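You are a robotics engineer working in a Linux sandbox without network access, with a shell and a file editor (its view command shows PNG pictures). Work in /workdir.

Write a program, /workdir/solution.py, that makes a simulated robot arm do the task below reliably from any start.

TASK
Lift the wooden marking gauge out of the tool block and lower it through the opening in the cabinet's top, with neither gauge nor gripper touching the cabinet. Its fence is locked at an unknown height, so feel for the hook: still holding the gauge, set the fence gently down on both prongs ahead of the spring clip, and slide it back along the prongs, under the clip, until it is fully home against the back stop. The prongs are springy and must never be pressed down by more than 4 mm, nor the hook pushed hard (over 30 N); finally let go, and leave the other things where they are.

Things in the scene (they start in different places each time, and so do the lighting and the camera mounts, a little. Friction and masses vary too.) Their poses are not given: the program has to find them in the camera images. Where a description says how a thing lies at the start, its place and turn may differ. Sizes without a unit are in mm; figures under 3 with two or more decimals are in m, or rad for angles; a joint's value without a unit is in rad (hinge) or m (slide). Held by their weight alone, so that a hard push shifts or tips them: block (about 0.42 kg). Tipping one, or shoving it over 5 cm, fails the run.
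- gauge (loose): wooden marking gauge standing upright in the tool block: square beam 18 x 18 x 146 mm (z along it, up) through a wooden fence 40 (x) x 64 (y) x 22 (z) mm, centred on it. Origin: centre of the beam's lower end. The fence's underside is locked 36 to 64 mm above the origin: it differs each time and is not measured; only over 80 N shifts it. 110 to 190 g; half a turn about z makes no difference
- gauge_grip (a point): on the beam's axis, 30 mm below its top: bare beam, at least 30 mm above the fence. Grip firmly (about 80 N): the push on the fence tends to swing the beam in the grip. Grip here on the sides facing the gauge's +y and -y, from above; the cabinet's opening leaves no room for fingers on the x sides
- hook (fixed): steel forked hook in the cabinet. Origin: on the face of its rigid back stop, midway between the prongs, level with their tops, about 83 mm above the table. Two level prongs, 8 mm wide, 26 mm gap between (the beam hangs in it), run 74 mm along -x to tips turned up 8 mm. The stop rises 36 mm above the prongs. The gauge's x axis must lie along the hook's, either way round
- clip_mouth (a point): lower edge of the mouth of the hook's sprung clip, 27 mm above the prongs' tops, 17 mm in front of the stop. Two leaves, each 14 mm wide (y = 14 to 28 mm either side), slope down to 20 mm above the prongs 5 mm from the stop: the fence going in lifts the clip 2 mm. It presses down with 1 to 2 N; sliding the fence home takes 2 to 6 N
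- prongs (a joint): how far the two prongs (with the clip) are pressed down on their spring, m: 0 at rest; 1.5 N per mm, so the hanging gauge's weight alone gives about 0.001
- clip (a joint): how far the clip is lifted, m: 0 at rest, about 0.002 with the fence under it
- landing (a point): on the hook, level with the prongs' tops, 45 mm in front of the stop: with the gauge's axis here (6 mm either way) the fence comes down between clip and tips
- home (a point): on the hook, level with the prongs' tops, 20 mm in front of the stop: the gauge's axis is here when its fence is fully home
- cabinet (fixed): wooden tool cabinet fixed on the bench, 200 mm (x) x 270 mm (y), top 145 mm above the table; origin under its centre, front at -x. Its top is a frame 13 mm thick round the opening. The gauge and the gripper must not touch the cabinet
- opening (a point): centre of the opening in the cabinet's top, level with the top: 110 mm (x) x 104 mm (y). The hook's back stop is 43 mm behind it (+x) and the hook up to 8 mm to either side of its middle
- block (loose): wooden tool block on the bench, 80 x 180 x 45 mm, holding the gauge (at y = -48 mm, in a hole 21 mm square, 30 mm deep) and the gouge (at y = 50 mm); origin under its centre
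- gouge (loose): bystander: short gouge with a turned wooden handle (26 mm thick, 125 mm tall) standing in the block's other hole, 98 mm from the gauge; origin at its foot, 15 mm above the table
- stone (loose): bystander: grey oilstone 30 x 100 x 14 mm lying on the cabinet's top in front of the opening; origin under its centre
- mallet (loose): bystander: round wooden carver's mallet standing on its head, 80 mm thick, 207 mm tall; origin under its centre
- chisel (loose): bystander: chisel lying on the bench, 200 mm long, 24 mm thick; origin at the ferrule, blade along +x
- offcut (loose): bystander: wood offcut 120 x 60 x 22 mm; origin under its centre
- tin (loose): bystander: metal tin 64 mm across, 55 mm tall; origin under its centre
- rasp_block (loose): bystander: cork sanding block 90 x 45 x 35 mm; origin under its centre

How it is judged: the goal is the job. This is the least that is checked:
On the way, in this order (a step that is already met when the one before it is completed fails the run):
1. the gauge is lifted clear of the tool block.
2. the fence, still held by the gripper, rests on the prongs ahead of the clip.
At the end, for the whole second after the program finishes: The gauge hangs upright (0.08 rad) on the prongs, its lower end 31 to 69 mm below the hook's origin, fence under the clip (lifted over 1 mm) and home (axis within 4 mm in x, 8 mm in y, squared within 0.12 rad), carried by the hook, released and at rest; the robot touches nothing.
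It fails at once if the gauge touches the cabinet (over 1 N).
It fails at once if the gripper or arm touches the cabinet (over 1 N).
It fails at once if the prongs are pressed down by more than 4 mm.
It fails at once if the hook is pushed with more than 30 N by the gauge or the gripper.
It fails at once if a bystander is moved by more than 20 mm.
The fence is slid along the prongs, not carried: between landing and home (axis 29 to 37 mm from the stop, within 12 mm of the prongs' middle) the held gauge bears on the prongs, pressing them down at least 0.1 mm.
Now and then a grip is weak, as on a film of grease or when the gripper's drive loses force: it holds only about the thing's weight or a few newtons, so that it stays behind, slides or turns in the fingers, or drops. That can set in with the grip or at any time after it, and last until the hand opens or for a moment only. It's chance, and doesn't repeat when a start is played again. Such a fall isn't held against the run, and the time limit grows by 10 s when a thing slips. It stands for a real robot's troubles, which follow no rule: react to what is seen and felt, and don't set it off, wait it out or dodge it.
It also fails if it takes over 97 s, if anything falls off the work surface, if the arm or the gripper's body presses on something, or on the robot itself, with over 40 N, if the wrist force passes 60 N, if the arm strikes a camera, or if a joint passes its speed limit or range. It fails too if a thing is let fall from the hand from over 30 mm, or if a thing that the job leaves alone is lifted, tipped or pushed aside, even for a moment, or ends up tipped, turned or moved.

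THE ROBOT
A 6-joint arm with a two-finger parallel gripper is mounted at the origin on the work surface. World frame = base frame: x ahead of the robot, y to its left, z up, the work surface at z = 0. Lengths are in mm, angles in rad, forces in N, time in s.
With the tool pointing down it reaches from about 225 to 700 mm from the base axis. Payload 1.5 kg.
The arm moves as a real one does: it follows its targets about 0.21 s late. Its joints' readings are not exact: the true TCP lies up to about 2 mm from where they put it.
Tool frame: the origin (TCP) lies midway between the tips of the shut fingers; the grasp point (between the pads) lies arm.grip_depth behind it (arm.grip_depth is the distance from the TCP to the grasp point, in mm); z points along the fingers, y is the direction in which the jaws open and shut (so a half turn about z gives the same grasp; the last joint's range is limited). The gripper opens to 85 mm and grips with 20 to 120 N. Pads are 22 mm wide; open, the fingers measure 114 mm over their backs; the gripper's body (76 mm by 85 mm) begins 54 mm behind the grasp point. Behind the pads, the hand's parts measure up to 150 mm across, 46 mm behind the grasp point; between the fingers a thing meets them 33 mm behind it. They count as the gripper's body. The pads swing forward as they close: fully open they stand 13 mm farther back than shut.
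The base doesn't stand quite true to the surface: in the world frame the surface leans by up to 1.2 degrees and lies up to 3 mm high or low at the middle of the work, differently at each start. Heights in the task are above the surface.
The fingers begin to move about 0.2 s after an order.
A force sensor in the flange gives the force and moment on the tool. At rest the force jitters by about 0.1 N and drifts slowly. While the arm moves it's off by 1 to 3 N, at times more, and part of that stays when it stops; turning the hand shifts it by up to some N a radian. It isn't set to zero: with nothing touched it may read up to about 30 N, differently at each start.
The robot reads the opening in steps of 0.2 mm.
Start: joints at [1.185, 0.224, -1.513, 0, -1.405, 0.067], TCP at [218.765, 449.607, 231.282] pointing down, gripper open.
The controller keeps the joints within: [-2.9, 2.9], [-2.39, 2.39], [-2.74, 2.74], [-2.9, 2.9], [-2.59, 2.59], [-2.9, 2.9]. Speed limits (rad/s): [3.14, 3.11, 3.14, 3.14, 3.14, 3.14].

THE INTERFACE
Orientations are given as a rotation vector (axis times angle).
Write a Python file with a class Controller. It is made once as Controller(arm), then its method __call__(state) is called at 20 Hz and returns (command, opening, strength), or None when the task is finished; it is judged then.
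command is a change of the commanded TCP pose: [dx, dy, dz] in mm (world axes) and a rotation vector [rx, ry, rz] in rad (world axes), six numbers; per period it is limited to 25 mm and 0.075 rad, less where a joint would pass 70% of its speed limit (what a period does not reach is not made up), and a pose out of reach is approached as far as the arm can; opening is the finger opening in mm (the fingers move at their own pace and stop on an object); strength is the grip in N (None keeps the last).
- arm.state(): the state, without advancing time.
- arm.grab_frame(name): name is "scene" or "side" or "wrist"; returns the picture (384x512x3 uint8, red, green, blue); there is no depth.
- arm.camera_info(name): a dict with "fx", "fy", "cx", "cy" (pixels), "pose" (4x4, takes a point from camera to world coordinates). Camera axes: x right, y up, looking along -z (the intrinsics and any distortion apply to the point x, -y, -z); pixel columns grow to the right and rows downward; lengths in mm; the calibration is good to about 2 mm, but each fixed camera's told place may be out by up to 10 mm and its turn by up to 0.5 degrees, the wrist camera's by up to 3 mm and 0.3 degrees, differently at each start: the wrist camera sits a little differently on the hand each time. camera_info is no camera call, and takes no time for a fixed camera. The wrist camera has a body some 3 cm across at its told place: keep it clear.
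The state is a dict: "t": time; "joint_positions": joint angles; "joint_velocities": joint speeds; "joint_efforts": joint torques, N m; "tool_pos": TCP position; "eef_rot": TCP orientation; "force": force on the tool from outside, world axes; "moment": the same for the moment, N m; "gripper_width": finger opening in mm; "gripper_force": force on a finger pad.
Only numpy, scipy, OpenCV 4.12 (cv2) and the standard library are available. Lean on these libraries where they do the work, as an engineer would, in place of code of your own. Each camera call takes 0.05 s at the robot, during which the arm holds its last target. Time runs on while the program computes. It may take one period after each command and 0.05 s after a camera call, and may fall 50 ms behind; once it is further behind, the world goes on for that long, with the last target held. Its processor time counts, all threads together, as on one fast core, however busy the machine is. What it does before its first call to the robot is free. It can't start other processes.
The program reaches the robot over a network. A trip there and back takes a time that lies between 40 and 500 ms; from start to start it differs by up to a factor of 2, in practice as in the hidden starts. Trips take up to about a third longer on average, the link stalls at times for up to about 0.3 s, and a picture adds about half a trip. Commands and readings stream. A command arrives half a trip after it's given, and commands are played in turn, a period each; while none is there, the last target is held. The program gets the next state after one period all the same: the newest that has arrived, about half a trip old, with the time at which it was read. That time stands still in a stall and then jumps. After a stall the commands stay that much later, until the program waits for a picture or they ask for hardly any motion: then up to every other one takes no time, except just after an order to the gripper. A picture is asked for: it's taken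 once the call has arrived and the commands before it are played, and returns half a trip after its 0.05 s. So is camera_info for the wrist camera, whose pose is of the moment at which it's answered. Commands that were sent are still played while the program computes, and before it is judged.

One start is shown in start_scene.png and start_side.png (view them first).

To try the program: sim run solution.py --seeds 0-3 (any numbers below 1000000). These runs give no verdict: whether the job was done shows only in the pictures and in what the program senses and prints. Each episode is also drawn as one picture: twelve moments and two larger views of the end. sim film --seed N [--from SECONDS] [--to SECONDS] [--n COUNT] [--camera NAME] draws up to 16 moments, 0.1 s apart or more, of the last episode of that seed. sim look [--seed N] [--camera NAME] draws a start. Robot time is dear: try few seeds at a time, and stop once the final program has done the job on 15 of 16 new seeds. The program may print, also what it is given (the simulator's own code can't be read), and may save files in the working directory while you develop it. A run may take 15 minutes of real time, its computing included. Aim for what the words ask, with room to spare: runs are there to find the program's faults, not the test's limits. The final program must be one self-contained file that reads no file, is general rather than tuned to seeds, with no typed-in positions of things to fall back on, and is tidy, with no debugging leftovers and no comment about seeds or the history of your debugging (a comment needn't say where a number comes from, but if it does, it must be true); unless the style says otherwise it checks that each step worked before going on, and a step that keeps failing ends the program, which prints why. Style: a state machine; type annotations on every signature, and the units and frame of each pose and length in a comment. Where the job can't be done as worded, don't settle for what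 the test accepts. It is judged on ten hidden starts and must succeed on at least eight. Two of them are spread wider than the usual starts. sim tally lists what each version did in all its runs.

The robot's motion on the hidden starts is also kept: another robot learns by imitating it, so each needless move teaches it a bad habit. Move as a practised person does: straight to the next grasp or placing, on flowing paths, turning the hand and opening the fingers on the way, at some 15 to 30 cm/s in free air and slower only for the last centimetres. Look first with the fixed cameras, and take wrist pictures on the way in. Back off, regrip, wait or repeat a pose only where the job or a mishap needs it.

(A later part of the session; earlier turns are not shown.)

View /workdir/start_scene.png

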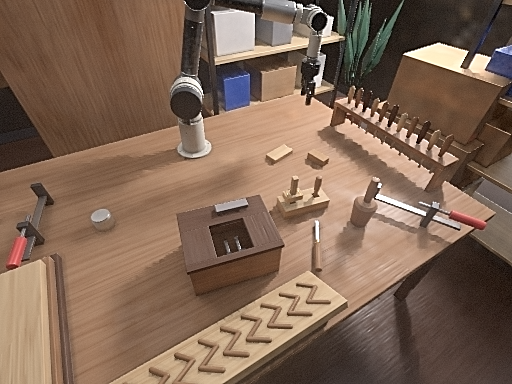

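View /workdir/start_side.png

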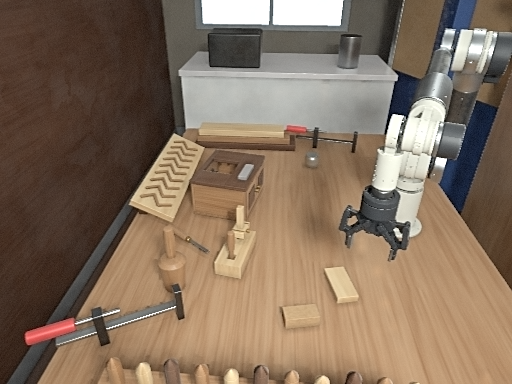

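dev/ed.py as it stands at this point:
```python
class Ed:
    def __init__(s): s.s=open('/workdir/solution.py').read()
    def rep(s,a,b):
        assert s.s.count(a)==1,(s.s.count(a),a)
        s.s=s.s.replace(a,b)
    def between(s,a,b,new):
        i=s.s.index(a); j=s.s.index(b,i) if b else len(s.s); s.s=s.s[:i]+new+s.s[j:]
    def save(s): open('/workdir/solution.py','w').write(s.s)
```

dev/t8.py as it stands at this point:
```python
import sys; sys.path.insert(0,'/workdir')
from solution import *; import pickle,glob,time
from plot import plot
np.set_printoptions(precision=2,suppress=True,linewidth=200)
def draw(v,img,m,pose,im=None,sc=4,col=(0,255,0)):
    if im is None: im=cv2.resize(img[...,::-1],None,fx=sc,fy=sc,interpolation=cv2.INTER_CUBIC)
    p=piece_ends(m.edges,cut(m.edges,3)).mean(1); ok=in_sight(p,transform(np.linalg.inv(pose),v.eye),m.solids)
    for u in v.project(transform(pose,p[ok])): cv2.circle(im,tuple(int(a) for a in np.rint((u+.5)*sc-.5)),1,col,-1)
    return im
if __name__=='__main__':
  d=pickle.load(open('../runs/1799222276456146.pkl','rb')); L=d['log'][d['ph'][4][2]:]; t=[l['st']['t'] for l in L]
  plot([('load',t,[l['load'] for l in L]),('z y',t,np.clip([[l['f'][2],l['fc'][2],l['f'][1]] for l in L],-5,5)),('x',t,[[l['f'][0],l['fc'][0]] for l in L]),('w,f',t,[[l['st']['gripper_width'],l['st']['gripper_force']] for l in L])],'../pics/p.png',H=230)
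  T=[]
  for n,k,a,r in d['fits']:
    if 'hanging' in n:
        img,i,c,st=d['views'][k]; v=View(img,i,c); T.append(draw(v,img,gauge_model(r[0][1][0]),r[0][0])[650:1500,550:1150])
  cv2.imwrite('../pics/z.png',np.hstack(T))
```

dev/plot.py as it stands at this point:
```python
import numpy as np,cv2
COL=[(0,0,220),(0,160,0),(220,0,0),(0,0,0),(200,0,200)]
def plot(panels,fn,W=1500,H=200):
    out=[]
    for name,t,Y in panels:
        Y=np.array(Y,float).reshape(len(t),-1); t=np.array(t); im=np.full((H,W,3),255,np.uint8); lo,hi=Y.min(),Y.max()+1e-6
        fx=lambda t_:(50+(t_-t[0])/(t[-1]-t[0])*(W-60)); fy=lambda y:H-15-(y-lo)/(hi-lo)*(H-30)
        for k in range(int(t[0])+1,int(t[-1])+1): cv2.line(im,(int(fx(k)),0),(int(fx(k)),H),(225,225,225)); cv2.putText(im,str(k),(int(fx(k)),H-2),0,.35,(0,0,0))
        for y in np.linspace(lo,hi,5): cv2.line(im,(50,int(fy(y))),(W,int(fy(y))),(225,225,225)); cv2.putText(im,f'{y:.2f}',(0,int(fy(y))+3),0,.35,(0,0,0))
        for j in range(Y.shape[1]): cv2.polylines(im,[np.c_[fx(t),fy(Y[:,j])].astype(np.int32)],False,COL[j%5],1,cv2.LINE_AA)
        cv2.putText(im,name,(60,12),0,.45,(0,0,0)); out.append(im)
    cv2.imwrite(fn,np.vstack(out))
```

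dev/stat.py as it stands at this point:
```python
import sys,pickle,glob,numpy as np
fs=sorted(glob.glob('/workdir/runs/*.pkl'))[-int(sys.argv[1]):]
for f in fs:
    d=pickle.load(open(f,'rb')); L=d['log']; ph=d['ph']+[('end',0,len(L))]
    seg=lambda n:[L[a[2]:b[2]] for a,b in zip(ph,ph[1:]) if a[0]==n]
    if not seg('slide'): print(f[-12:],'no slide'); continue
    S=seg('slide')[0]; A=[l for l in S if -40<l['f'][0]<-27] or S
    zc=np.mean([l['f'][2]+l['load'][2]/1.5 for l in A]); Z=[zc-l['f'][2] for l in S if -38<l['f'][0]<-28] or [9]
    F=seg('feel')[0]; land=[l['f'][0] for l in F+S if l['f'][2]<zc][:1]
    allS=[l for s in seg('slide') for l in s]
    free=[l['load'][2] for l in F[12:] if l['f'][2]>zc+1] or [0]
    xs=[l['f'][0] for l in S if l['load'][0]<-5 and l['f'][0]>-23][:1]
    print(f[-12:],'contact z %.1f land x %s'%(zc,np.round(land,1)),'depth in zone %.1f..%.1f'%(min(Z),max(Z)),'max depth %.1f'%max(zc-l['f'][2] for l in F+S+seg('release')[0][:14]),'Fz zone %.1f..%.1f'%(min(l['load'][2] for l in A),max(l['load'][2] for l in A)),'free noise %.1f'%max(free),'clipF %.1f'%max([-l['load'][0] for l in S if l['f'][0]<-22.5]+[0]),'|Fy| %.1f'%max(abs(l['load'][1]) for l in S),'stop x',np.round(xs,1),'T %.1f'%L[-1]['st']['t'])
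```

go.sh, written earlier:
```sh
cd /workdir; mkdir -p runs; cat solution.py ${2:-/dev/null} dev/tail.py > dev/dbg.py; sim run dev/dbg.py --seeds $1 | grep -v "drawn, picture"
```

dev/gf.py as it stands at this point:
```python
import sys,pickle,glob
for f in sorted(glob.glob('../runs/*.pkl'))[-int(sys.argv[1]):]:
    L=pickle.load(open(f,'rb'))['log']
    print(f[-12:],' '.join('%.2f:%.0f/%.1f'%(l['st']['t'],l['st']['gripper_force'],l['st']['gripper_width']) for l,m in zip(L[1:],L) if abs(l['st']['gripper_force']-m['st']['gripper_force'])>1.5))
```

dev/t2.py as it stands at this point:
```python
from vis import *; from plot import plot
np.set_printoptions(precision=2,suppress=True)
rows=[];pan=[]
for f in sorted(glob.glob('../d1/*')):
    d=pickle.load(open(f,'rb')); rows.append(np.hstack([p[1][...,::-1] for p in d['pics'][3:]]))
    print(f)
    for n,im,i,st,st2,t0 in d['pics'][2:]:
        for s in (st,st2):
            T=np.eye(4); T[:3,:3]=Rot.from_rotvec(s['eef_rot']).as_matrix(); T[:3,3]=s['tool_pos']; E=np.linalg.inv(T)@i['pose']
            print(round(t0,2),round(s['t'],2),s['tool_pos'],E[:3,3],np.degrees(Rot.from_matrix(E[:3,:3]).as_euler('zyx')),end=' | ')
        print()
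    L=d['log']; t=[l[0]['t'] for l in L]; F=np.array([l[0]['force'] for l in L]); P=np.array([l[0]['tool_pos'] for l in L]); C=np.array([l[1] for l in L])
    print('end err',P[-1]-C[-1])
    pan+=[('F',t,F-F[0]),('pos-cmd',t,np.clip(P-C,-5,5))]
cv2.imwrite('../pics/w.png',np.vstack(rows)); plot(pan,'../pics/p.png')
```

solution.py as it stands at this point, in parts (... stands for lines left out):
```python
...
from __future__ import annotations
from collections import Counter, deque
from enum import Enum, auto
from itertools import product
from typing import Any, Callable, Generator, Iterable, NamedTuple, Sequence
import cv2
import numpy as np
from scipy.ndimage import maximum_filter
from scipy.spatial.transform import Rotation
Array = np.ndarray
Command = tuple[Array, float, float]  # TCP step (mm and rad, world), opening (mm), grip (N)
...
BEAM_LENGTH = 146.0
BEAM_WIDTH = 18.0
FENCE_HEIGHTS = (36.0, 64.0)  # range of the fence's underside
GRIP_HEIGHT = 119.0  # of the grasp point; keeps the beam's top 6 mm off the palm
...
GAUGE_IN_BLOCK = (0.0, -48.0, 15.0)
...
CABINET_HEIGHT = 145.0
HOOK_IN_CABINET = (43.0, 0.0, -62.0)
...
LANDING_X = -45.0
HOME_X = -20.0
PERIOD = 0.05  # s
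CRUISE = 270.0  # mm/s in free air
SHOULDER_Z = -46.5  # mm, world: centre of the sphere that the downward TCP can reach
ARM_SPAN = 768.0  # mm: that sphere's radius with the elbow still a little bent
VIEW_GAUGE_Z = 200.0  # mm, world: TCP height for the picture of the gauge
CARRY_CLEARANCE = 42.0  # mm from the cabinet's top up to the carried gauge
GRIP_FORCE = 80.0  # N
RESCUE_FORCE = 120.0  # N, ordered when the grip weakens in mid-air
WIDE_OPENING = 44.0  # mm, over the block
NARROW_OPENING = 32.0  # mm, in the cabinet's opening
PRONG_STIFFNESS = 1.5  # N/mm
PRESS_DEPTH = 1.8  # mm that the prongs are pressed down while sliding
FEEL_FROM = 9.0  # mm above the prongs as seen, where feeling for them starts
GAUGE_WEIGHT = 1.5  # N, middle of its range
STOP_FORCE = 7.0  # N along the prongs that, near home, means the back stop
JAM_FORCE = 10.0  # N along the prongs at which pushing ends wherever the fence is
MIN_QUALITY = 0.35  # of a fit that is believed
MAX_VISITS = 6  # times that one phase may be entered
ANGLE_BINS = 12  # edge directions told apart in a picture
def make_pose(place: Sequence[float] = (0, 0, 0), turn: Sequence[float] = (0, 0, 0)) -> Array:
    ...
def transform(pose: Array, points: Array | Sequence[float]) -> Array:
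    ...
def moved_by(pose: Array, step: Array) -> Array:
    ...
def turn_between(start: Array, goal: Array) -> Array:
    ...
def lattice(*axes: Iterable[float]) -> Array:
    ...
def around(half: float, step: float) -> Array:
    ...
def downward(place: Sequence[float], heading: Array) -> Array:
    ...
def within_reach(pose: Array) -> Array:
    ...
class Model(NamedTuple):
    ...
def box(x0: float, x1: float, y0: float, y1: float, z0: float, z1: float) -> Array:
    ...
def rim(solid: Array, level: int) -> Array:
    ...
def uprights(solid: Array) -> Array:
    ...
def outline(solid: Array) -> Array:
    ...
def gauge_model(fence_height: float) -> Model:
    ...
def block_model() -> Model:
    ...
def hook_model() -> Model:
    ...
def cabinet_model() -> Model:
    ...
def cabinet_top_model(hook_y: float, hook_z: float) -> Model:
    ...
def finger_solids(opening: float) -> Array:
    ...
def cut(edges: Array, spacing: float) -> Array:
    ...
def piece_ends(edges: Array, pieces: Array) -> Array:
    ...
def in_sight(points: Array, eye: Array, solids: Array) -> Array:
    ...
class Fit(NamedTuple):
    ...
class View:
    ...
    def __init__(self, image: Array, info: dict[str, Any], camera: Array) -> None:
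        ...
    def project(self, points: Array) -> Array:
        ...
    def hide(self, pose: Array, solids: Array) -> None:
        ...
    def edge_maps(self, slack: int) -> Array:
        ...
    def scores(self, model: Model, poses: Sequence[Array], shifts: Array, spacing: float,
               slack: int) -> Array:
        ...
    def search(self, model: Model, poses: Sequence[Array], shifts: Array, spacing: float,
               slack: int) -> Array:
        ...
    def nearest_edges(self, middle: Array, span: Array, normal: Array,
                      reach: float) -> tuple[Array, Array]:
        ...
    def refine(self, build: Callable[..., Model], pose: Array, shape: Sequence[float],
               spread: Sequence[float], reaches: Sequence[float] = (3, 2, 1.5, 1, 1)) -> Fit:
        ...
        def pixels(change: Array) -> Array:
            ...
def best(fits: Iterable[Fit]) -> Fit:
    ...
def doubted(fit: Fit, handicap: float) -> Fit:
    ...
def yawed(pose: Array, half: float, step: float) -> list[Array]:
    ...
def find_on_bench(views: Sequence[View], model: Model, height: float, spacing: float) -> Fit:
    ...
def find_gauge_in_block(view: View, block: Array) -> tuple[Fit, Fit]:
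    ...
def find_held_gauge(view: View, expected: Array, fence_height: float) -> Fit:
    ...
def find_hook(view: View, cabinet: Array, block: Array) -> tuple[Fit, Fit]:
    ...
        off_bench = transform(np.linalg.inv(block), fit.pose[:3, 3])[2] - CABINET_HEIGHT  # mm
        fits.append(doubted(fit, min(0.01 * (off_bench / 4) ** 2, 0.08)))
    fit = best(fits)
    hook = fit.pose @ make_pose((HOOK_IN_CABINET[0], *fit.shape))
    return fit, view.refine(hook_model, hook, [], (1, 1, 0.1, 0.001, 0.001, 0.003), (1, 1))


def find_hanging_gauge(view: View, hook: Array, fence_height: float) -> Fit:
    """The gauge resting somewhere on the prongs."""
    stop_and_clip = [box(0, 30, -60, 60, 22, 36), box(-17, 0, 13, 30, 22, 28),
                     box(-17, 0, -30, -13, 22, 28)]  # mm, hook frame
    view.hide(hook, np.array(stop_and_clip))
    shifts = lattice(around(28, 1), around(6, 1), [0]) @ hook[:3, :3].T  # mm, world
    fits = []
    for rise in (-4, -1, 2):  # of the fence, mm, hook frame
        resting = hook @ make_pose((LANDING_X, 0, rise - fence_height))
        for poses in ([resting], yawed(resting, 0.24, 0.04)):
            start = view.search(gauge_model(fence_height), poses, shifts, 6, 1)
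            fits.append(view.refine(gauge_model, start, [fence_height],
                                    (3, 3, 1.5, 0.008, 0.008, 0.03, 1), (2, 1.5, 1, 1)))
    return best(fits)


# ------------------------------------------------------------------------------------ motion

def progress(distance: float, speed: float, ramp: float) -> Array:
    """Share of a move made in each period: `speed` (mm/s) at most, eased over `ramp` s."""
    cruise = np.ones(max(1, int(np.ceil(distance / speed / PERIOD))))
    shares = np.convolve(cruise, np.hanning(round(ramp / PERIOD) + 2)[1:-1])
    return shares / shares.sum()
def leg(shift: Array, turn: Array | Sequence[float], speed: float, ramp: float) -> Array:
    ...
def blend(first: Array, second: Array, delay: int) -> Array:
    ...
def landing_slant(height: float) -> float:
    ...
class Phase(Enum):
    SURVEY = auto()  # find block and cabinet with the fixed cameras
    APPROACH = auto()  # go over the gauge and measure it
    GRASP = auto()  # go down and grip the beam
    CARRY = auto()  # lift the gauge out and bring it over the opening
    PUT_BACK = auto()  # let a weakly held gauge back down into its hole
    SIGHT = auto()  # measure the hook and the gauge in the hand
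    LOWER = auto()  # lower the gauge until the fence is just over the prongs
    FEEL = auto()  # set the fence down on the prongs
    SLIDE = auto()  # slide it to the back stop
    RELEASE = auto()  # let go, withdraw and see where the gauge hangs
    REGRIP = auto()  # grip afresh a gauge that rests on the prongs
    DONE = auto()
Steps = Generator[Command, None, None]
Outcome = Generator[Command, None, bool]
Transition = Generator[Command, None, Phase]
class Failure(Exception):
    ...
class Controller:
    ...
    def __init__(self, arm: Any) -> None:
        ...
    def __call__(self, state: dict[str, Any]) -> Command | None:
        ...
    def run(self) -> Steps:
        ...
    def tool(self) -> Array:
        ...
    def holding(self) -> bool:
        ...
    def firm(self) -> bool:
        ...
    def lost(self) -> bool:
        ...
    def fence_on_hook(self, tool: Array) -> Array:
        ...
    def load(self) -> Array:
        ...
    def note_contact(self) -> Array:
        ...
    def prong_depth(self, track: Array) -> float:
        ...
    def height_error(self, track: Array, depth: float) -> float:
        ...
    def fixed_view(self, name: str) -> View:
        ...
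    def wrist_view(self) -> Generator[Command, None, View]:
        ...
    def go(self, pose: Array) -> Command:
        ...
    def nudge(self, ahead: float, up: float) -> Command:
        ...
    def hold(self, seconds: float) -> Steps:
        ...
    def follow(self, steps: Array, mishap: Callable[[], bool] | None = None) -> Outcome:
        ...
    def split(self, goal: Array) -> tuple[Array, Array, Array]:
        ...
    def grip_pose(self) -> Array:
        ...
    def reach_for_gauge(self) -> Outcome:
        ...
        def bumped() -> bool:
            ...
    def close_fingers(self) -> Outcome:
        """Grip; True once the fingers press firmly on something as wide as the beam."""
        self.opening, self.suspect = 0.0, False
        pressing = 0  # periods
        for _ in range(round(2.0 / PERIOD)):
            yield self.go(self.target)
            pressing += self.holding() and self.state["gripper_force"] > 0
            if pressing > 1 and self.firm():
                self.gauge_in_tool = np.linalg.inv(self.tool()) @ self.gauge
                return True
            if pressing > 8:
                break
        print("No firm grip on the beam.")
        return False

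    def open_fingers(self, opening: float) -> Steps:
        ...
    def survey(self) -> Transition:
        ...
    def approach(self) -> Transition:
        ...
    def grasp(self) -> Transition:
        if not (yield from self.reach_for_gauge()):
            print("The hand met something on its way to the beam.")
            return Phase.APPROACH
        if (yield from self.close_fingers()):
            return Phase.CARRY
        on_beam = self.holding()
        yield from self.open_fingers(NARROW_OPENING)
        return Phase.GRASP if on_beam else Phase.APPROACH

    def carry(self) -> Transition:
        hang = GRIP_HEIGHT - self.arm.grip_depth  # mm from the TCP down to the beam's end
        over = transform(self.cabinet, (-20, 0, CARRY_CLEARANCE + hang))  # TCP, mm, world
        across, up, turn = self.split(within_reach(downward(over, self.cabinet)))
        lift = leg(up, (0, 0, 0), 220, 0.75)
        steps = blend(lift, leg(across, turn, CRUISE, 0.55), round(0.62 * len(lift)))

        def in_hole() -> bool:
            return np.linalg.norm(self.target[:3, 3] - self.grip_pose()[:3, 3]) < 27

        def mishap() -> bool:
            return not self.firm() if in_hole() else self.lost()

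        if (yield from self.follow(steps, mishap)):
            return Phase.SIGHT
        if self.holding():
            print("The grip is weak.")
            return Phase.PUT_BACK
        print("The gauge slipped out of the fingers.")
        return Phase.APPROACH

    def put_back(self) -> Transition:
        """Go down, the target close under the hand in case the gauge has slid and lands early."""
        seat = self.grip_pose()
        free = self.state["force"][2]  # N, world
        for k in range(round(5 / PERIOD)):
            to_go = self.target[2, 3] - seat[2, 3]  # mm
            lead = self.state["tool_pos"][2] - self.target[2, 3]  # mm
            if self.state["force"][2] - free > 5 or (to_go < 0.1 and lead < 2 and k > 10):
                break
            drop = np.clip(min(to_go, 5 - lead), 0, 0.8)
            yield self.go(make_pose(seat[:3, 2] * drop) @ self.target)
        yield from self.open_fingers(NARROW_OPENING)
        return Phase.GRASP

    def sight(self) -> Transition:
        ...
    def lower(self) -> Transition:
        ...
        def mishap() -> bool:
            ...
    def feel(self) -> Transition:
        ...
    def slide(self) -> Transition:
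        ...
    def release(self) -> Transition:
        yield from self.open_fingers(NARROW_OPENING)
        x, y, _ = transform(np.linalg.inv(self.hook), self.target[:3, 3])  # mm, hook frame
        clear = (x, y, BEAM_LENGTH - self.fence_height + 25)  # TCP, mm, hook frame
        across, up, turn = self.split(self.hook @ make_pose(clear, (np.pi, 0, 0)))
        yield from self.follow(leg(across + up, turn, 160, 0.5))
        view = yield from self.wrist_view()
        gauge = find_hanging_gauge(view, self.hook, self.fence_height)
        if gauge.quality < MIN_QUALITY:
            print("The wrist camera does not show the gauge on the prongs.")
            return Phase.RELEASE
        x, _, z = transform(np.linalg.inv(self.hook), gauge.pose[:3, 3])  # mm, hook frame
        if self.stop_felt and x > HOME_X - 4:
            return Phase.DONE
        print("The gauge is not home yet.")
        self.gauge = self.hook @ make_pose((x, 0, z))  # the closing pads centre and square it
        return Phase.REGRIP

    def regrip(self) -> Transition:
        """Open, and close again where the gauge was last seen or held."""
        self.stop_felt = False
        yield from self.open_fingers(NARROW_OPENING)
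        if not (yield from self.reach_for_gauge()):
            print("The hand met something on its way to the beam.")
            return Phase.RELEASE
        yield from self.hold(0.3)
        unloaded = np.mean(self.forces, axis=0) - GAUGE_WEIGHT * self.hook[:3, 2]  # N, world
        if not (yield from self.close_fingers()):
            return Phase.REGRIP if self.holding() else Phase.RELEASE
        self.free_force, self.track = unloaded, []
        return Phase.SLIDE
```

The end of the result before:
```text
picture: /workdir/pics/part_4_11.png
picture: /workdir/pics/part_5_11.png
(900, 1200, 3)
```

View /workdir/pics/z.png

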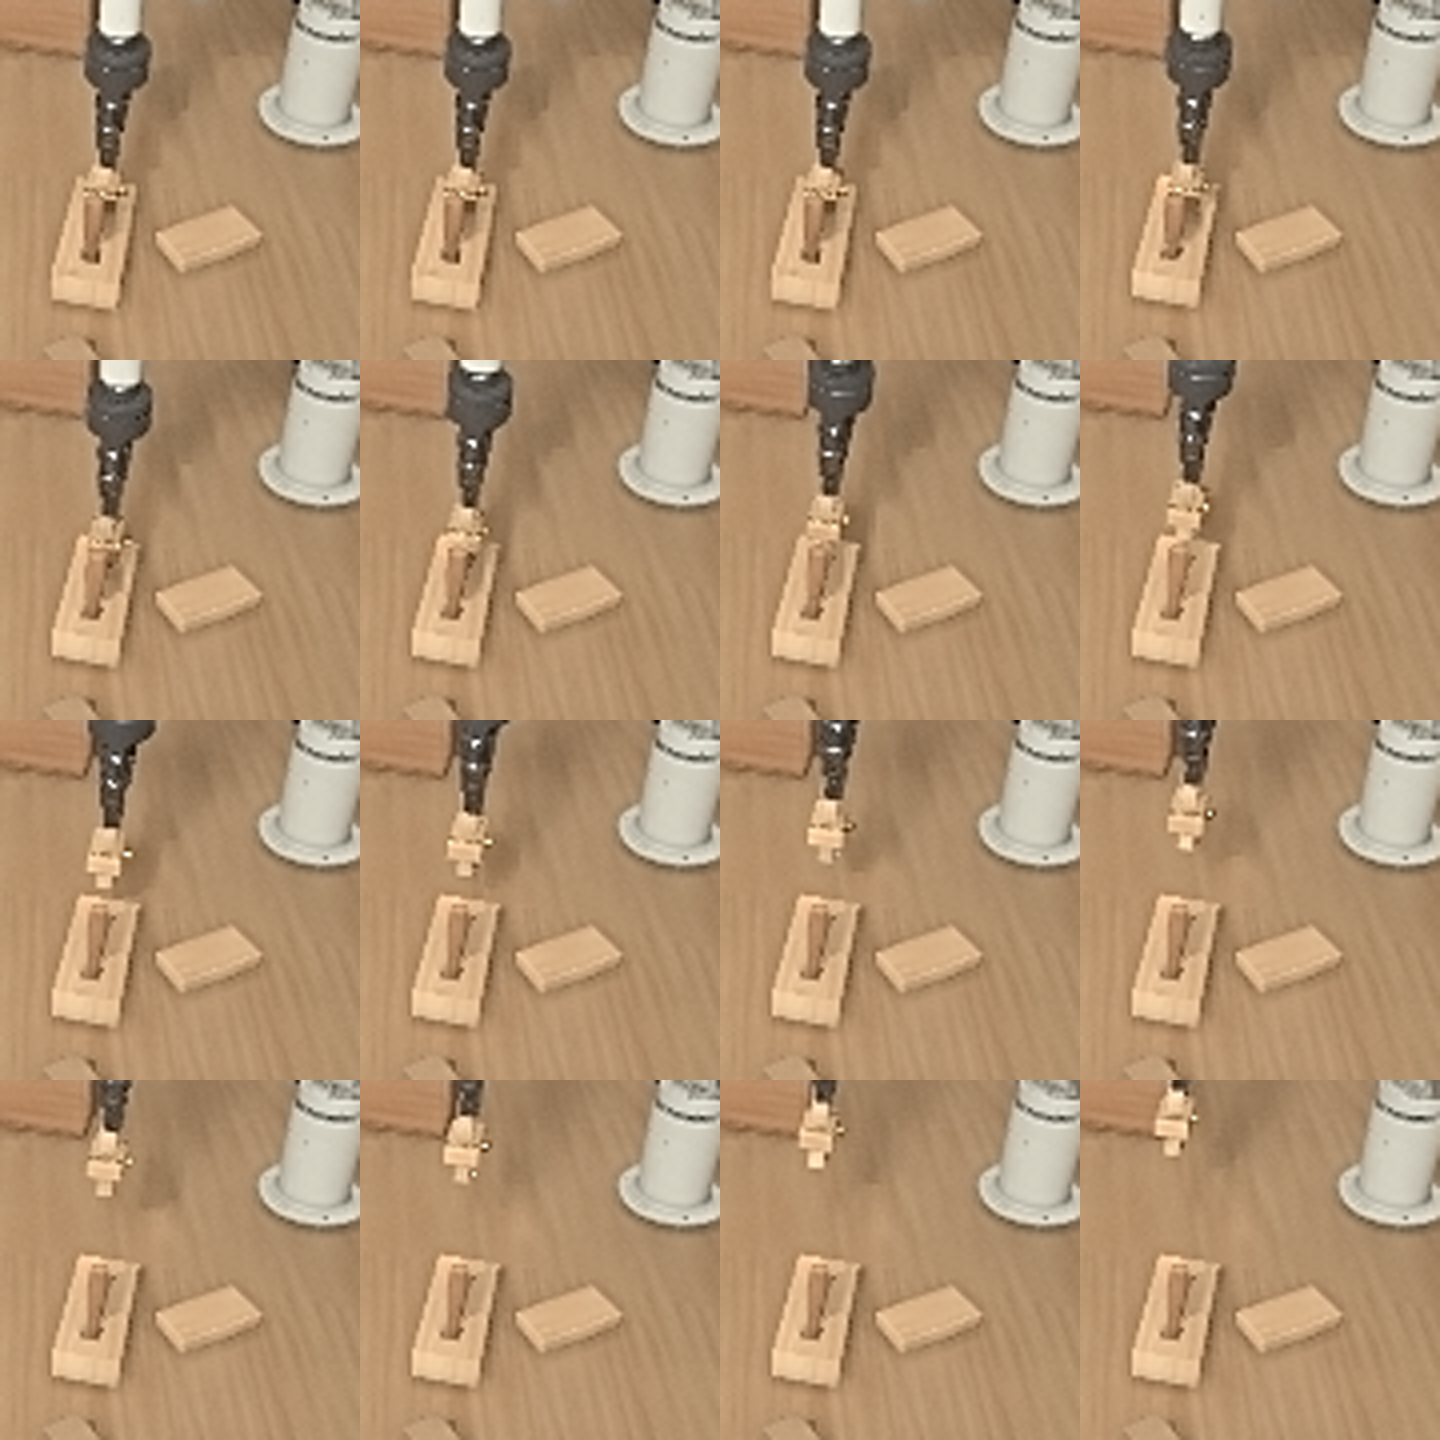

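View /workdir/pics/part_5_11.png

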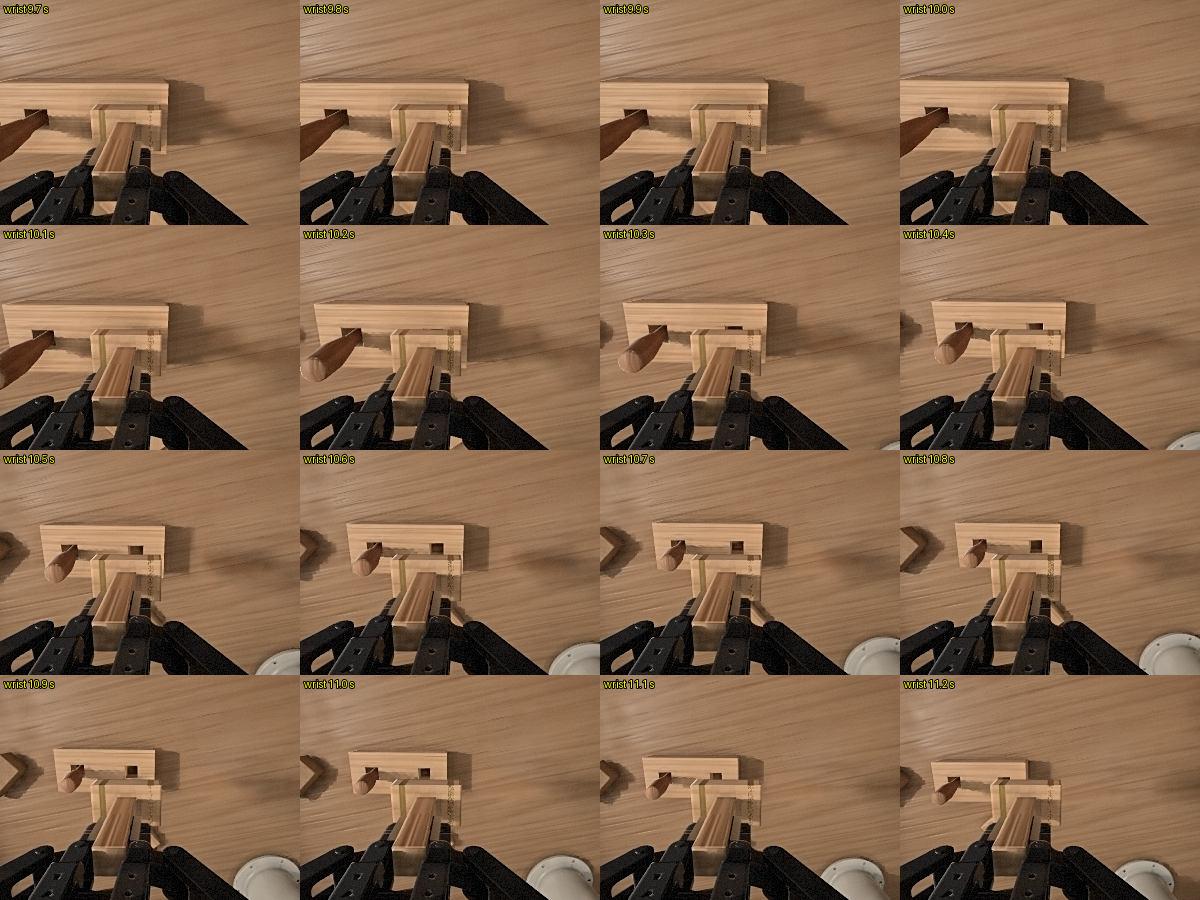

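```bash
cd /workdir; sim film --seed 11 --from 0 --to 28 --n 2 --camera scene; sim film --seed 11 --from 0 --to 28 --n 2 --camera side; python3 - <<'E'
import cv2,numpy as np
R=[]
for f in('part_6_11','part_7_11'):
    im=cv2.imread(f'/workdir/pics/{f}.png'); print(im.shape); w=im.shape[1]//(2 if im.shape[1]/im.shape[0]<3 else 4); a,b=im[:,:w],im[:,w:2*w]
    R.append(cv2.resize(np.hstack([a,b,np.clip(cv2.absdiff(a,b)*3.,0,255).astype(np.uint8)]),(2100,525),interpolation=cv2.INTER_CUBIC))
cv2.imwrite('/workdir/pics/z.png',np.vstack(R))
E
```

View /workdir/pics/z.png

```text
picture: /workdir/pics/part_6_11.png
picture: /workdir/pics/part_7_11.png
(450, 1200, 3)
(450, 1200, 3)
```

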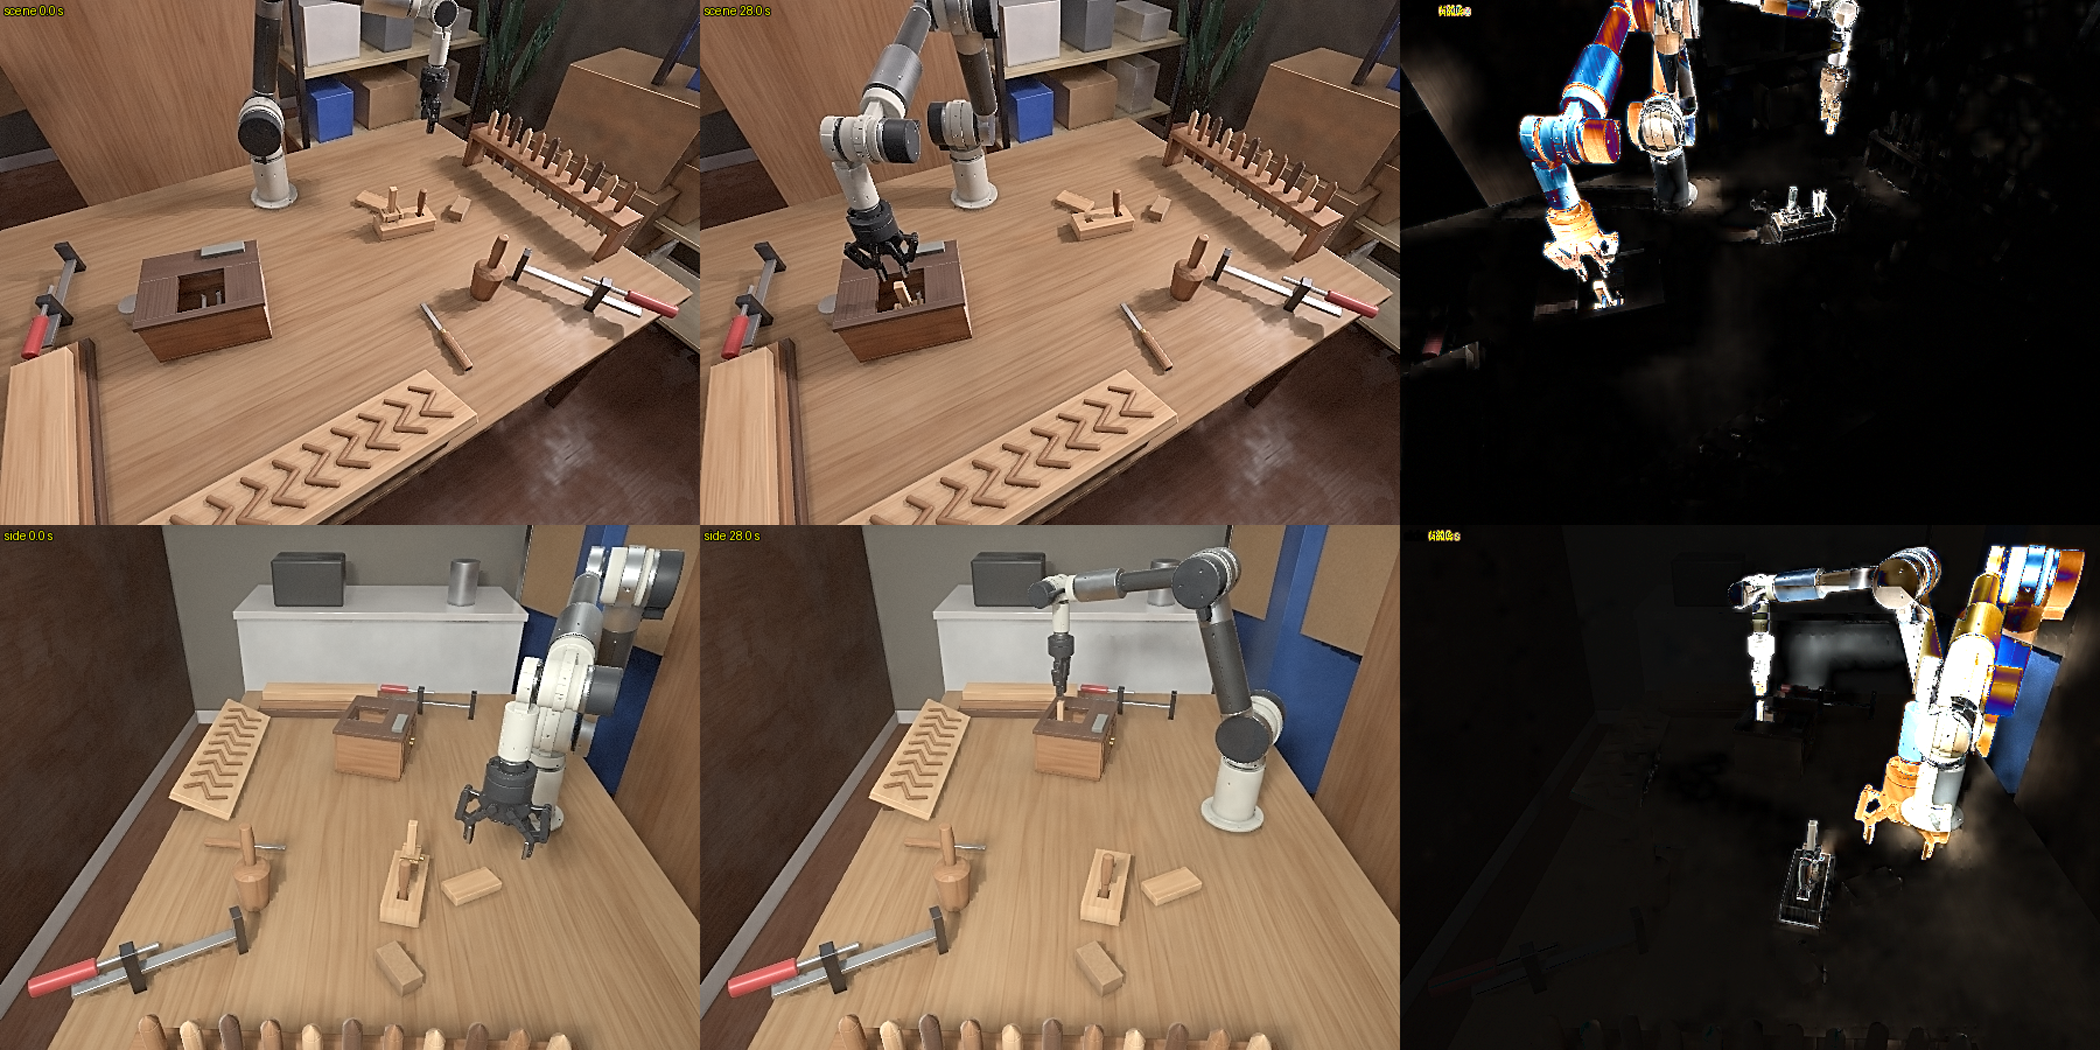

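```bash
cd /workdir/dev; cp ../solution.py v2.py; python3 - <<'E'
from ed import Ed
e=Ed()
e.rep('''        lift = leg(up, (0, 0, 0), 220, 0.75)
        steps = blend(lift, leg(across, turn, CRUISE, 0.55), round(0.62 * len(lift)))
''','''        # Shoulder and elbow stick as they reverse, and the hand swerves until they break loose.
        # At speed that would jerk the block and topple the gouge, so the lift starts at a creep.
        start = up * 5 / max(np.linalg.norm(up), 5)  # mm, world
        ease, lift = leg(start, (0, 0, 0), 5.5, 0.15), leg(up - start, (0, 0, 0), 220, 0.75)
        flight = blend(lift, leg(across, turn, CRUISE, 0.55), round(0.62 * len(lift)))
        steps = blend(ease, flight, len(ease) - 5)
''')
e.rep('''        """Grip; True once the fingers press firmly on something as wide as the beam."""
        self.opening, self.suspect = 0.0, False
        pressing = 0  # periods
''','''        """Grip, meeting the beam slowly; True once the fingers press firmly on it."""
        for opening in np.linspace(BEAM_WIDTH + 11, BEAM_WIDTH - 1, 9):
            self.opening = float(opening)
            yield self.go(self.target)
        self.opening, self.suspect = 0.0, False
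        pressing = 0  # periods
''')
e.rep("        yield from self.hold(0.3)\n        unloaded","        yield from self.hold(0.2)\n        unloaded")
e.between('def find_hanging_gauge','# ------------------------------------------------------------------------------------ motion','''def find_hanging_gauge(view: View, hook: Array, fence_height: float, left_at: Array | None) -> Fit:
    """The gauge resting somewhere on the prongs, most likely at the pose it was left at."""
    stop_and_clip = [box(0, 30, -60, 60, 22, 36), box(-17, 0, 13, 30, 22, 28),
                     box(-17, 0, -30, -13, 22, 28)]  # mm, hook frame
    view.hide(hook, np.array(stop_and_clip))

    def fit_near(poses: Sequence[Array], along: float, across: float) -> Fit:
        """Fit within these distances (mm, hook frame) of the poses."""
        shifts = lattice(around(along, 1), around(across, 1), [0]) @ hook[:3, :3].T  # mm, world
        start = view.search(gauge_model(fence_height), poses, shifts, 6, 1)
        return view.refine(gauge_model, start, [fence_height],
                           (3, 3, 1.5, 0.008, 0.008, 0.03, 1), (2, 1.5, 1, 1))

    fits = []
    for rise in (-4, -1, 2, 5):  # of the fence, mm, hook frame
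        resting = hook @ make_pose((LANDING_X, 0, rise - fence_height))
        fits += [fit_near([resting], 28, 6), fit_near(yawed(resting, 0.24, 0.04), 28, 6)]
    if left_at is None:
        return best(fits)
    return best([fit_near([left_at], 1, 2), doubted(best(fits), 0.08)])


''')
e.rep('''        yield from self.open_fingers(NARROW_OPENING)
        x, y, _ = transform(np.linalg.inv(self.hook), self.target''','''        left_at = self.tool() @ self.gauge_in_tool if self.stop_felt and self.holding() else None
        yield from self.open_fingers(NARROW_OPENING)
        x, y, _ = transform(np.linalg.inv(self.hook), self.target''')
e.rep("find_hanging_gauge(view, self.hook, self.fence_height)","find_hanging_gauge(view, self.hook, self.fence_height, left_at)")
e.save()
E
cat > t15.py <<'E'
from t8 import *
for f in sorted(glob.glob('../runs/*'))[2:]:
    d=pickle.load(open(f,'rb')); rel=[p[2] for p in d['ph'] if p[0]=='release']; H=[x for x in d['fits'] if 'hanging' in x[0]][-len(rel):]
    l=d['log'][rel[-1]]; left=make_pose(l['st']['tool_pos'],l['st']['eef_rot'])@l['git']; out=[]
    for n,k,a,r in H:
        img,i,c,st=d['views'][k]; v=View(img,i,c); v.hide(make_pose(st['tool_pos'],st['eef_rot']),finger_solids(32))
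        g=find_hanging_gauge(v,l['hook'],l['h'],left); out.append((round(transform(np.linalg.inv(l['hook']),g.pose[:3,3])[0].item(),1),round(g.quality,2)))
    print(f[-10:],out)
E
cat > sw.py <<'E'
import pickle,numpy as np,glob,sys
from scipy.spatial.transform import Rotation as R
from plot import plot
pan=[]
for f in sorted(glob.glob('../runs/*.pkl'))[-int(sys.argv[1]):]:
    d=pickle.load(open(f,'rb')); k=[p[2] for p in d['ph'] if p[0]=='carry'][-1]; L=d['log'][k-14:k+42]; t=np.array([l['st']['t'] for l in L])
    P=np.array([l['st']['tool_pos'] for l in L]); F=np.array([l['st']['force'] for l in L]); Ro=R.from_rotvec([l['st']['eef_rot'] for l in L])
    B=P+Ro.apply([0,0,85.]); B-=B[14]; m=(B[:,2]<30)&(t>=t[14]); sw=np.hypot(B[m,0],B[m,1])
    print(f[-10:],'r %.0f'%np.hypot(*P[0,:2]),'swerve %.1f'%sw.max(),'outward speed %.0f'%(np.diff(sw)/np.maximum(np.diff(t[m]),.02)).max())
    pan+=[('beam end',t,np.clip(B,-8,8)),('F',t,F-F[0])]
plot(pan,'../pics/p.png',H=150)
E
python3 t15.py; python3 sw.py 21 | cut -c12- | paste - - - ; bash go.sh 11-11 | grep -E "seed|survey|grip|Done|Stop|home"; bash go.sh 112-112| grep -E "seed|survey|grip|Done|Stop|home|hanging"; python3 sw.py 2; python3 gf.py 2; python3 stat.py 2; sim tally | tail -1
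```

View /workdir/pics/p.png

```text
441923.pkl [(-18.9, 0.55)]
456146.pkl [(-20.6, 0.56)]
596597.pkl [(-20.6, 0.6)]
622955.pkl [(-21.3, 0.54)]
201373.pkl [(-21.8, 0.58)]
486793.pkl [(-18.8, 0.58)]
586259.pkl [(-20.4, 0.6)]
625774.pkl [(-20.3, 0.63)]
963121.pkl [(-21.7, 0.56)]
048363.pkl [(-20.0, 0.57)]
840570.pkl [(-20.0, 0.53)]
034830.pkl [(-21.4, 0.59)]
798802.pkl [(-20.7, 0.58)]
421788.pkl [(-22.2, 0.55)]
639841.pkl [(-20.4, 0.59)]
666781.pkl [(-20.5, 0.6)]
505189.pkl [(-51.2, 0.6), (-21.5, 0.58)]
650079.pkl [(-49.7, 0.61), (-21.5, 0.59)]
292551.pkl [(-20.9, 0.57)]
r 596 swerve 4.3 outward speed 56	r 594 swerve 4.6 outward speed 48	r 459 swerve 5.2 outward speed 56
r 549 swerve 5.3 outward speed 47	r 506 swerve 4.9 outward speed 47	r 710 swerve 3.3 outward speed 37
r 476 swerve 4.6 outward speed 50	r 439 swerve 4.9 outward speed 53	r 557 swerve 4.5 outward speed 40
r 459 swerve 4.9 outward speed 55	r 549 swerve 4.7 outward speed 46	r 425 swerve 5.0 outward speed 50
r 496 swerve 4.7 outward speed 46	r 547 swerve 3.7 outward speed 36	r 526 swerve 4.9 outward speed 49
r 549 swerve 4.6 outward speed 44	r 426 swerve 6.1 outward speed 57	r 496 swerve 4.2 outward speed 38
r 548 swerve 4.8 outward speed 51	r 548 swerve 4.8 outward speed 50	r 503 swerve 3.2 outward speed 47
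seed 11: ran (26.37 s, 1.07 s of it while the program computed)
    Done: the gauge hangs at home on the hook.
    survey@0.0 approach@1.3 grasp@4.0 carry@6.5 sight@10.9 lower@11.9 feel@13.7 slide@18.2 release@22.7
seed 112: ran (23.54 s, 0.98 s of it while the program computed)
      hanging_gauge 0.12s [ 528.1 -154.1   36.8] [-0.012 -0.009 -0.248] [47.1] q=0.61 |
    Done: the gauge hangs at home on the hook.
    survey@0.0 approach@1.1 grasp@3.6 carry@5.8 sight@9.4 lower@10.4 feel@12.2 slide@14.9 release@19.9
110739.pkl r 425 swerve 4.3 outward speed 38
353883.pkl r 536 swerve 4.2 outward speed 41
29110739.pkl 6.42:29/17.6 6.47:78/17.0 23.16:0/20.6
61353883.pkl 5.78:29/17.6 5.83:78/17.0 20.45:0/20.6
29110739.pkl contact z 0.0 land x [-43.7] depth in zone 1.7..2.1 max depth 2.1 Fz zone 2.2..3.5 free noise 1.0 clipF 3.6 |Fy| 0.8 stop x [-19.6] T 24.5
61353883.pkl contact z 4.2 land x [-49.3] depth in zone 1.7..1.9 max depth 2.1 Fz zone 2.1..2.9 free noise 1.5 clipF 3.0 |Fy| 1.0 stop x [-19.7] T 21.8
The program as it stands hasn't run.
```

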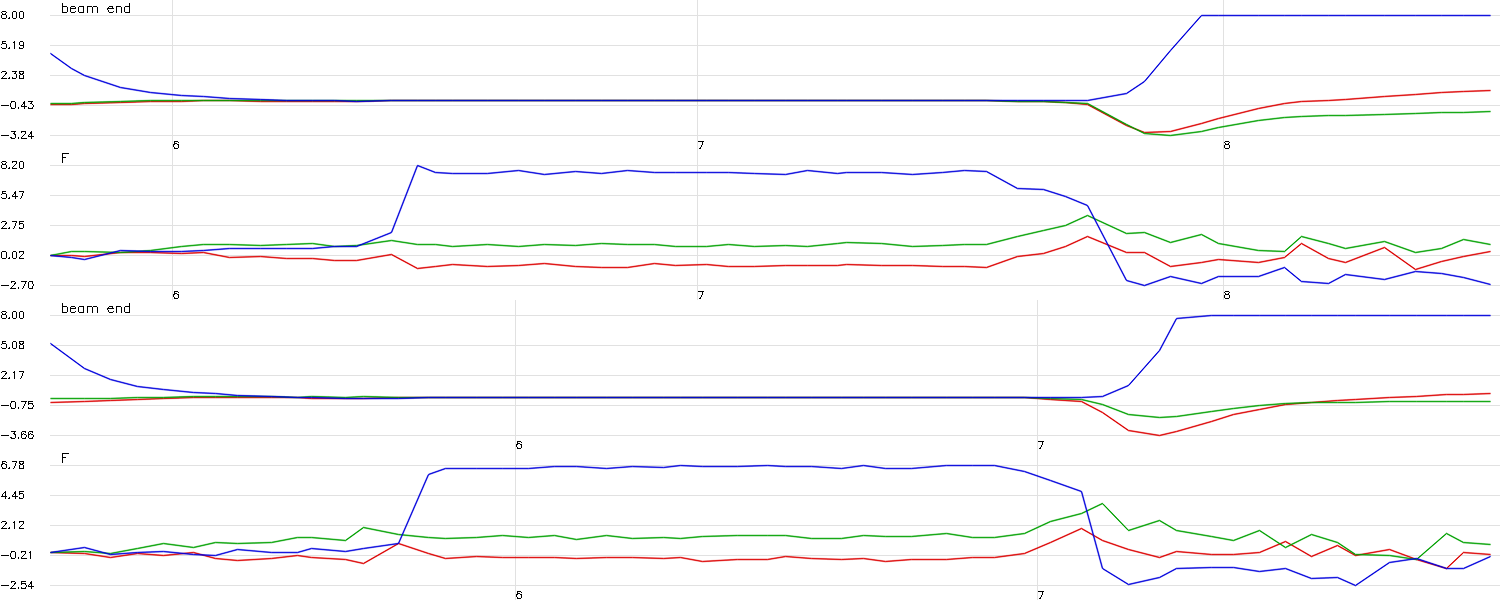

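```bash
cd /workdir/dev; cat > j.py <<'E'
import pickle,numpy as np,glob,sys
np.set_printoptions(precision=1,suppress=True,linewidth=200)
for f in sorted(glob.glob('../runs/*.pkl'))[-int(sys.argv[1]):]:
  d=pickle.load(open(f,'rb')); k=[p[2] for p in d['ph'] if p[0]=='carry'][-1]; L=d['log'][k:k+int(sys.argv[2])]
  for l in L: s=l['st']; print(round(s['t'],2),(l['target'][:3,3]-L[0]['target'][:3,3])[2].round(1),s['tool_pos']-L[0]['st']['tool_pos'],(s['joint_positions']-L[0]['st']['joint_positions'])[[1,2,4]]*1000,s['force']-L[0]['st']['force'],s['joint_efforts'][[1,2,4]])
E
python3 j.py 2 32
```

```text
6.47 0.0 [0. 0. 0.] [0. 0. 0.] [0. 0. 0.] [-2.2  4.2  1.6]
6.5 0.2 [ 0. -0.  0.] [ 0.  0. -0.] [ 0.1 -0.  -0.7] [-2.2  4.2  1.5]
6.53 0.5 [ 0. -0.  0.] [-0.  0.  0.] [ 0.3 -0.2 -0.8] [-2.2  4.2  1.7]
6.6 0.7 [0. 0. 0.] [0. 0. 0.] [ 0.2 -0.  -0.7] [-2.2  4.1  1.6]
6.66 1.0 [ 0. -0.  0.] [-0.  0. -0.] [ 0.2 -0.2 -0.5] [-2.2  4.1  1.6]
6.71 1.2 [ 0. -0.  0.] [0. 0. 0.] [ 0.4  0.  -0.9] [-2.2  4.2  1.6]
6.77 1.5 [ 0. -0.  0.] [-0.  0.  0.] [ 0.2 -0.1 -0.6] [-2.2  4.2  1.6]
6.82 1.8 [0. 0. 0.] [-0.  0. -0.] [ 0.1  0.1 -0.7] [-2.5  4.3  1.6]
6.87 2.0 [ 0. -0.  0.] [ 0.  0. -0.] [ 0.1 -0.  -0.5] [-3.   4.5  1.4]
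6.92 2.3 [0. 0. 0.] [-0.  0.  0.] [ 0.4  0.  -0.7] [-3.9  4.8  1.4]
6.96 2.6 [ 0. -0.  0.] [0. 0. 0.] [ 0.2 -0.2 -0.7] [-4.6  5.1  1.2]
7.02 2.8 [ 0. -0.  0.] [ 0.  0. -0.] [ 0.3 -0.2 -0.7] [-5.7  5.5  1. ]
7.06 3.1 [ 0. -0.  0.] [-0.  0.  0.] [ 0.2 -0.  -0.7] [-6.6  6.   0.7]
7.11 3.4 [ 0. -0.  0.] [0. 0. 0.] [ 0.1 -0.2 -0.7] [-7.7  6.3  0.5]
7.17 3.6 [0. 0. 0.] [ 0.  0. -0.] [ 0.3 -0.1 -0.9] [-9.1  6.8  0.2]
7.21 3.9 [ 0. -0.  0.] [ 0.  0. -0.] [ 0.2 -0.1 -0.5] [-10.    7.2  -0. ]
7.27 4.2 [ 0. -0.  0.] [-0.  0.  0.] [ 0.2  0.  -0.8] [-11.3   7.8  -0.4]
7.28 4.7 [0. 0. 0.] [-0.  0.  0.] [ 0.3  0.2 -0.7] [-11.7   7.8  -0.3]
7.35 5.7 [ 0. -0.  0.] [-0.  0.  0.] [ 0.2  0.1 -0.7] [-13.3   8.5  -0.7]
7.41 7.2 [0. 0. 0.] [-0.  0.  0.] [ 0.2 -0.2 -0.9] [-14.6   9.1  -1.1]
7.47 9.6 [ 0. -0. -0.] [-0. -0.  0.] [ 0.2 -0.1 -0.7] [-15.9   9.5  -1.4]
7.51 13.1 [0. 0. 0.] [ 0.  0. -0.] [ 0.2 -0.  -0.5] [-16.8   9.9  -1.7]
7.55 17.9 [ 0. -0.  0.] [-0.  0. -0.] [ 0.1 -0.  -0.6] [-17.7  10.3  -1.8]
7.61 24.1 [-0.1 -0.1  0. ] [ 0.   0.  -0.4] [ 1.1  0.7 -2.2] [-19.3  10.9  -2. ]
7.66 31.6 [-0.1 -0.1  0. ] [ 0.   0.  -0.5] [ 1.4  1.3 -2.2] [-21.3  11.8  -2.3]
7.7 40.3 [-0.2 -0.1  0. ] [ 0.   0.1 -0.8] [ 2.   1.7 -2.9] [-23.8  12.7  -2.6]
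7.74 49.9 [-0.3 -0.2  0. ] [-0.   0.1 -1.3] [ 2.9  2.6 -3.7] [-28.2  14.6  -3.1]
7.82 60.2 [-1.9 -1.8  0.7] [-1.5 -0.1 -9.2] [  1.4   1.  -10.5] [-33.   20.8  -2.1]
7.85 71.0 [-2.4 -2.5  1.7] [ -3.3   0.8 -14.1] [  1.4   1.1 -10.9] [-33.7  21.9  -2. ]
7.9 81.9 [-2.3 -2.7  4.6] [ -7.2   4.  -21.3] [  0.1   0.2 -10.1] [-33.6  21.6  -2. ]
7.96 92.9 [-1.7 -2.4  9.7] [-13.7  10.3 -32.4] [  0.5   0.9 -10.8] [-33.4  21.2  -2. ]
7.99 103.9 [-1.2 -2.1 13.3] [-18.1  14.7 -40. ] [  0.8   0.1 -10.1] [-33.2  21.2  -2.1]
5.83 0.0 [0. 0. 0.] [0. 0. 0.] [0. 0. 0.] [-8.8  4.6  1.7]
5.87 0.2 [-0. -0.  0.] [-0.  0. -0.] [-0.4 -0.1  0.4] [-8.8  4.7  1.7]
5.92 0.5 [-0.  0. -0.] [-0. -0. -0.] [-0.2  0.1  0.4] [-8.8  4.7  1.7]
5.97 0.7 [-0. -0. -0.] [-0. -0. -0.] [-0.3  0.2  0.5] [-8.9  4.5  1.7]
6.03 1.0 [0. 0. 0.] [-0.  0.  0.] [-0.3  0.1  0.5] [-8.9  4.6  1.7]
6.08 1.2 [ 0. -0. -0.] [0. 0. 0.] [-0.3  0.2  0.6] [-8.9  4.7  1.5]
6.12 1.5 [-0. -0. -0.] [-0. -0. -0.] [-0.4 -0.1  0.6] [-9.   4.7  1.8]
6.17 1.8 [-0. -0. -0.] [-0. -0. -0.] [-0.3  0.2  0.4] [-9.6  4.9  1.5]
6.22 2.0 [0. 0. 0.] [-0.  0. -0.] [-0.3 -0.1  0.6] [-10.1   5.2   1.4]
6.28 2.3 [-0. -0. -0.] [ 0. -0. -0.] [-0.4  0.   0.5] [-11.1   5.6   1.2]
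6.32 2.6 [ 0. -0.  0.] [-0. -0. -0.] [-0.3 -0.   0.7] [-11.5   5.7   1.1]
6.36 2.8 [-0. -0. -0.] [ 0. -0. -0.] [-0.6  0.1  0.6] [-12.3   6.1   1. ]
6.42 3.1 [-0. -0. -0.] [ 0. -0. -0.] [-0.4  0.2  0.6] [-13.5   6.7   0.6]
6.48 3.4 [-0. -0. -0.] [-0. -0. -0.] [-0.4  0.2  0.6] [-14.6   7.2   0.4]
6.52 3.6 [-0. -0.  0.] [-0. -0. -0.] [-0.2  0.2  0.6] [-15.1   7.4   0.2]
6.57 3.9 [-0. -0.  0.] [-0. -0. -0.] [-0.4 -0.   0.6] [-16.    7.8   0.1]
6.62 4.2 [ 0. -0.  0.] [-0. -0. -0.] [-0.5 -0.   0.4] [-17.1   8.4  -0.3]
6.67 4.7 [-0. -0. -0.] [ 0.  0. -0.] [-0.4  0.2  0.6] [-17.8   8.8  -0.4]
6.71 5.6 [0. 0. 0.] [ 0.  0. -0.] [-0.6  0.1  0.5] [-18.5   9.1  -0.6]
6.76 7.2 [-0. -0. -0.] [-0. -0. -0.] [-0.4  0.1  0.5] [-19.4   9.6  -0.8]
6.83 9.5 [-0.  0.  0.] [-0. -0. -0.] [-0.4  0.3  0.6] [-20.7  10.2  -1.1]
6.88 12.9 [-0.  0. -0.] [ 0.  0. -0.] [-0.3  0.   0.7] [-21.7  10.6  -1.4]
6.92 17.7 [-0.  0.  0.] [-0. -0.  0.] [-0.3  0.   0.7] [-22.5  11.1  -1.6]
6.97 23.7 [-0. -0.  0.] [-0.   0.  -0.1] [0.  0.4 0.2] [-24.5  11.9  -1.9]
7.03 31.1 [-0.2 -0.1 -0. ] [ 0.   0.  -0.6] [ 0.9  1.3 -0.5] [-27.2  13.1  -2.1]
7.08 39.6 [-0.4 -0.2  0. ] [-0.   0.  -1.3] [ 2.   1.9 -1.3] [-32.9  15.9  -2.9]
7.12 49.1 [-1.1 -0.5  0.1] [-0.1  0.1 -4.2] [ 1.   2.7 -7.4] [-38.   19.1  -2.8]
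7.17 59.2 [-2.5 -1.4  1.1] [ -1.4   1.  -11.4] [ 0.3  0.5 -8.5] [-41.8  22.2  -2. ]
7.23 69.7 [-2.9 -1.6  4.6] [ -5.2   4.8 -20.5] [-0.3  1.3 -8. ] [-42.1  22.4  -2.1]
7.27 80.5 [-2.6 -1.4  7.6] [ -8.3   8.3 -26.5] [ 0.2  0.6 -7.3] [-40.9  21.7  -1.9]
7.33 91.3 [-1.8 -1.  15.3] [-16.1  17.2 -40.5] [-0.   0.1 -7.2] [-39.8  21.6  -2.1]
7.38 102.0 [-1.3 -0.8 20.9] [-21.6  23.8 -51. ] [-0.  -0.2 -7.2] [-39.4  21.7  -2.2]
```

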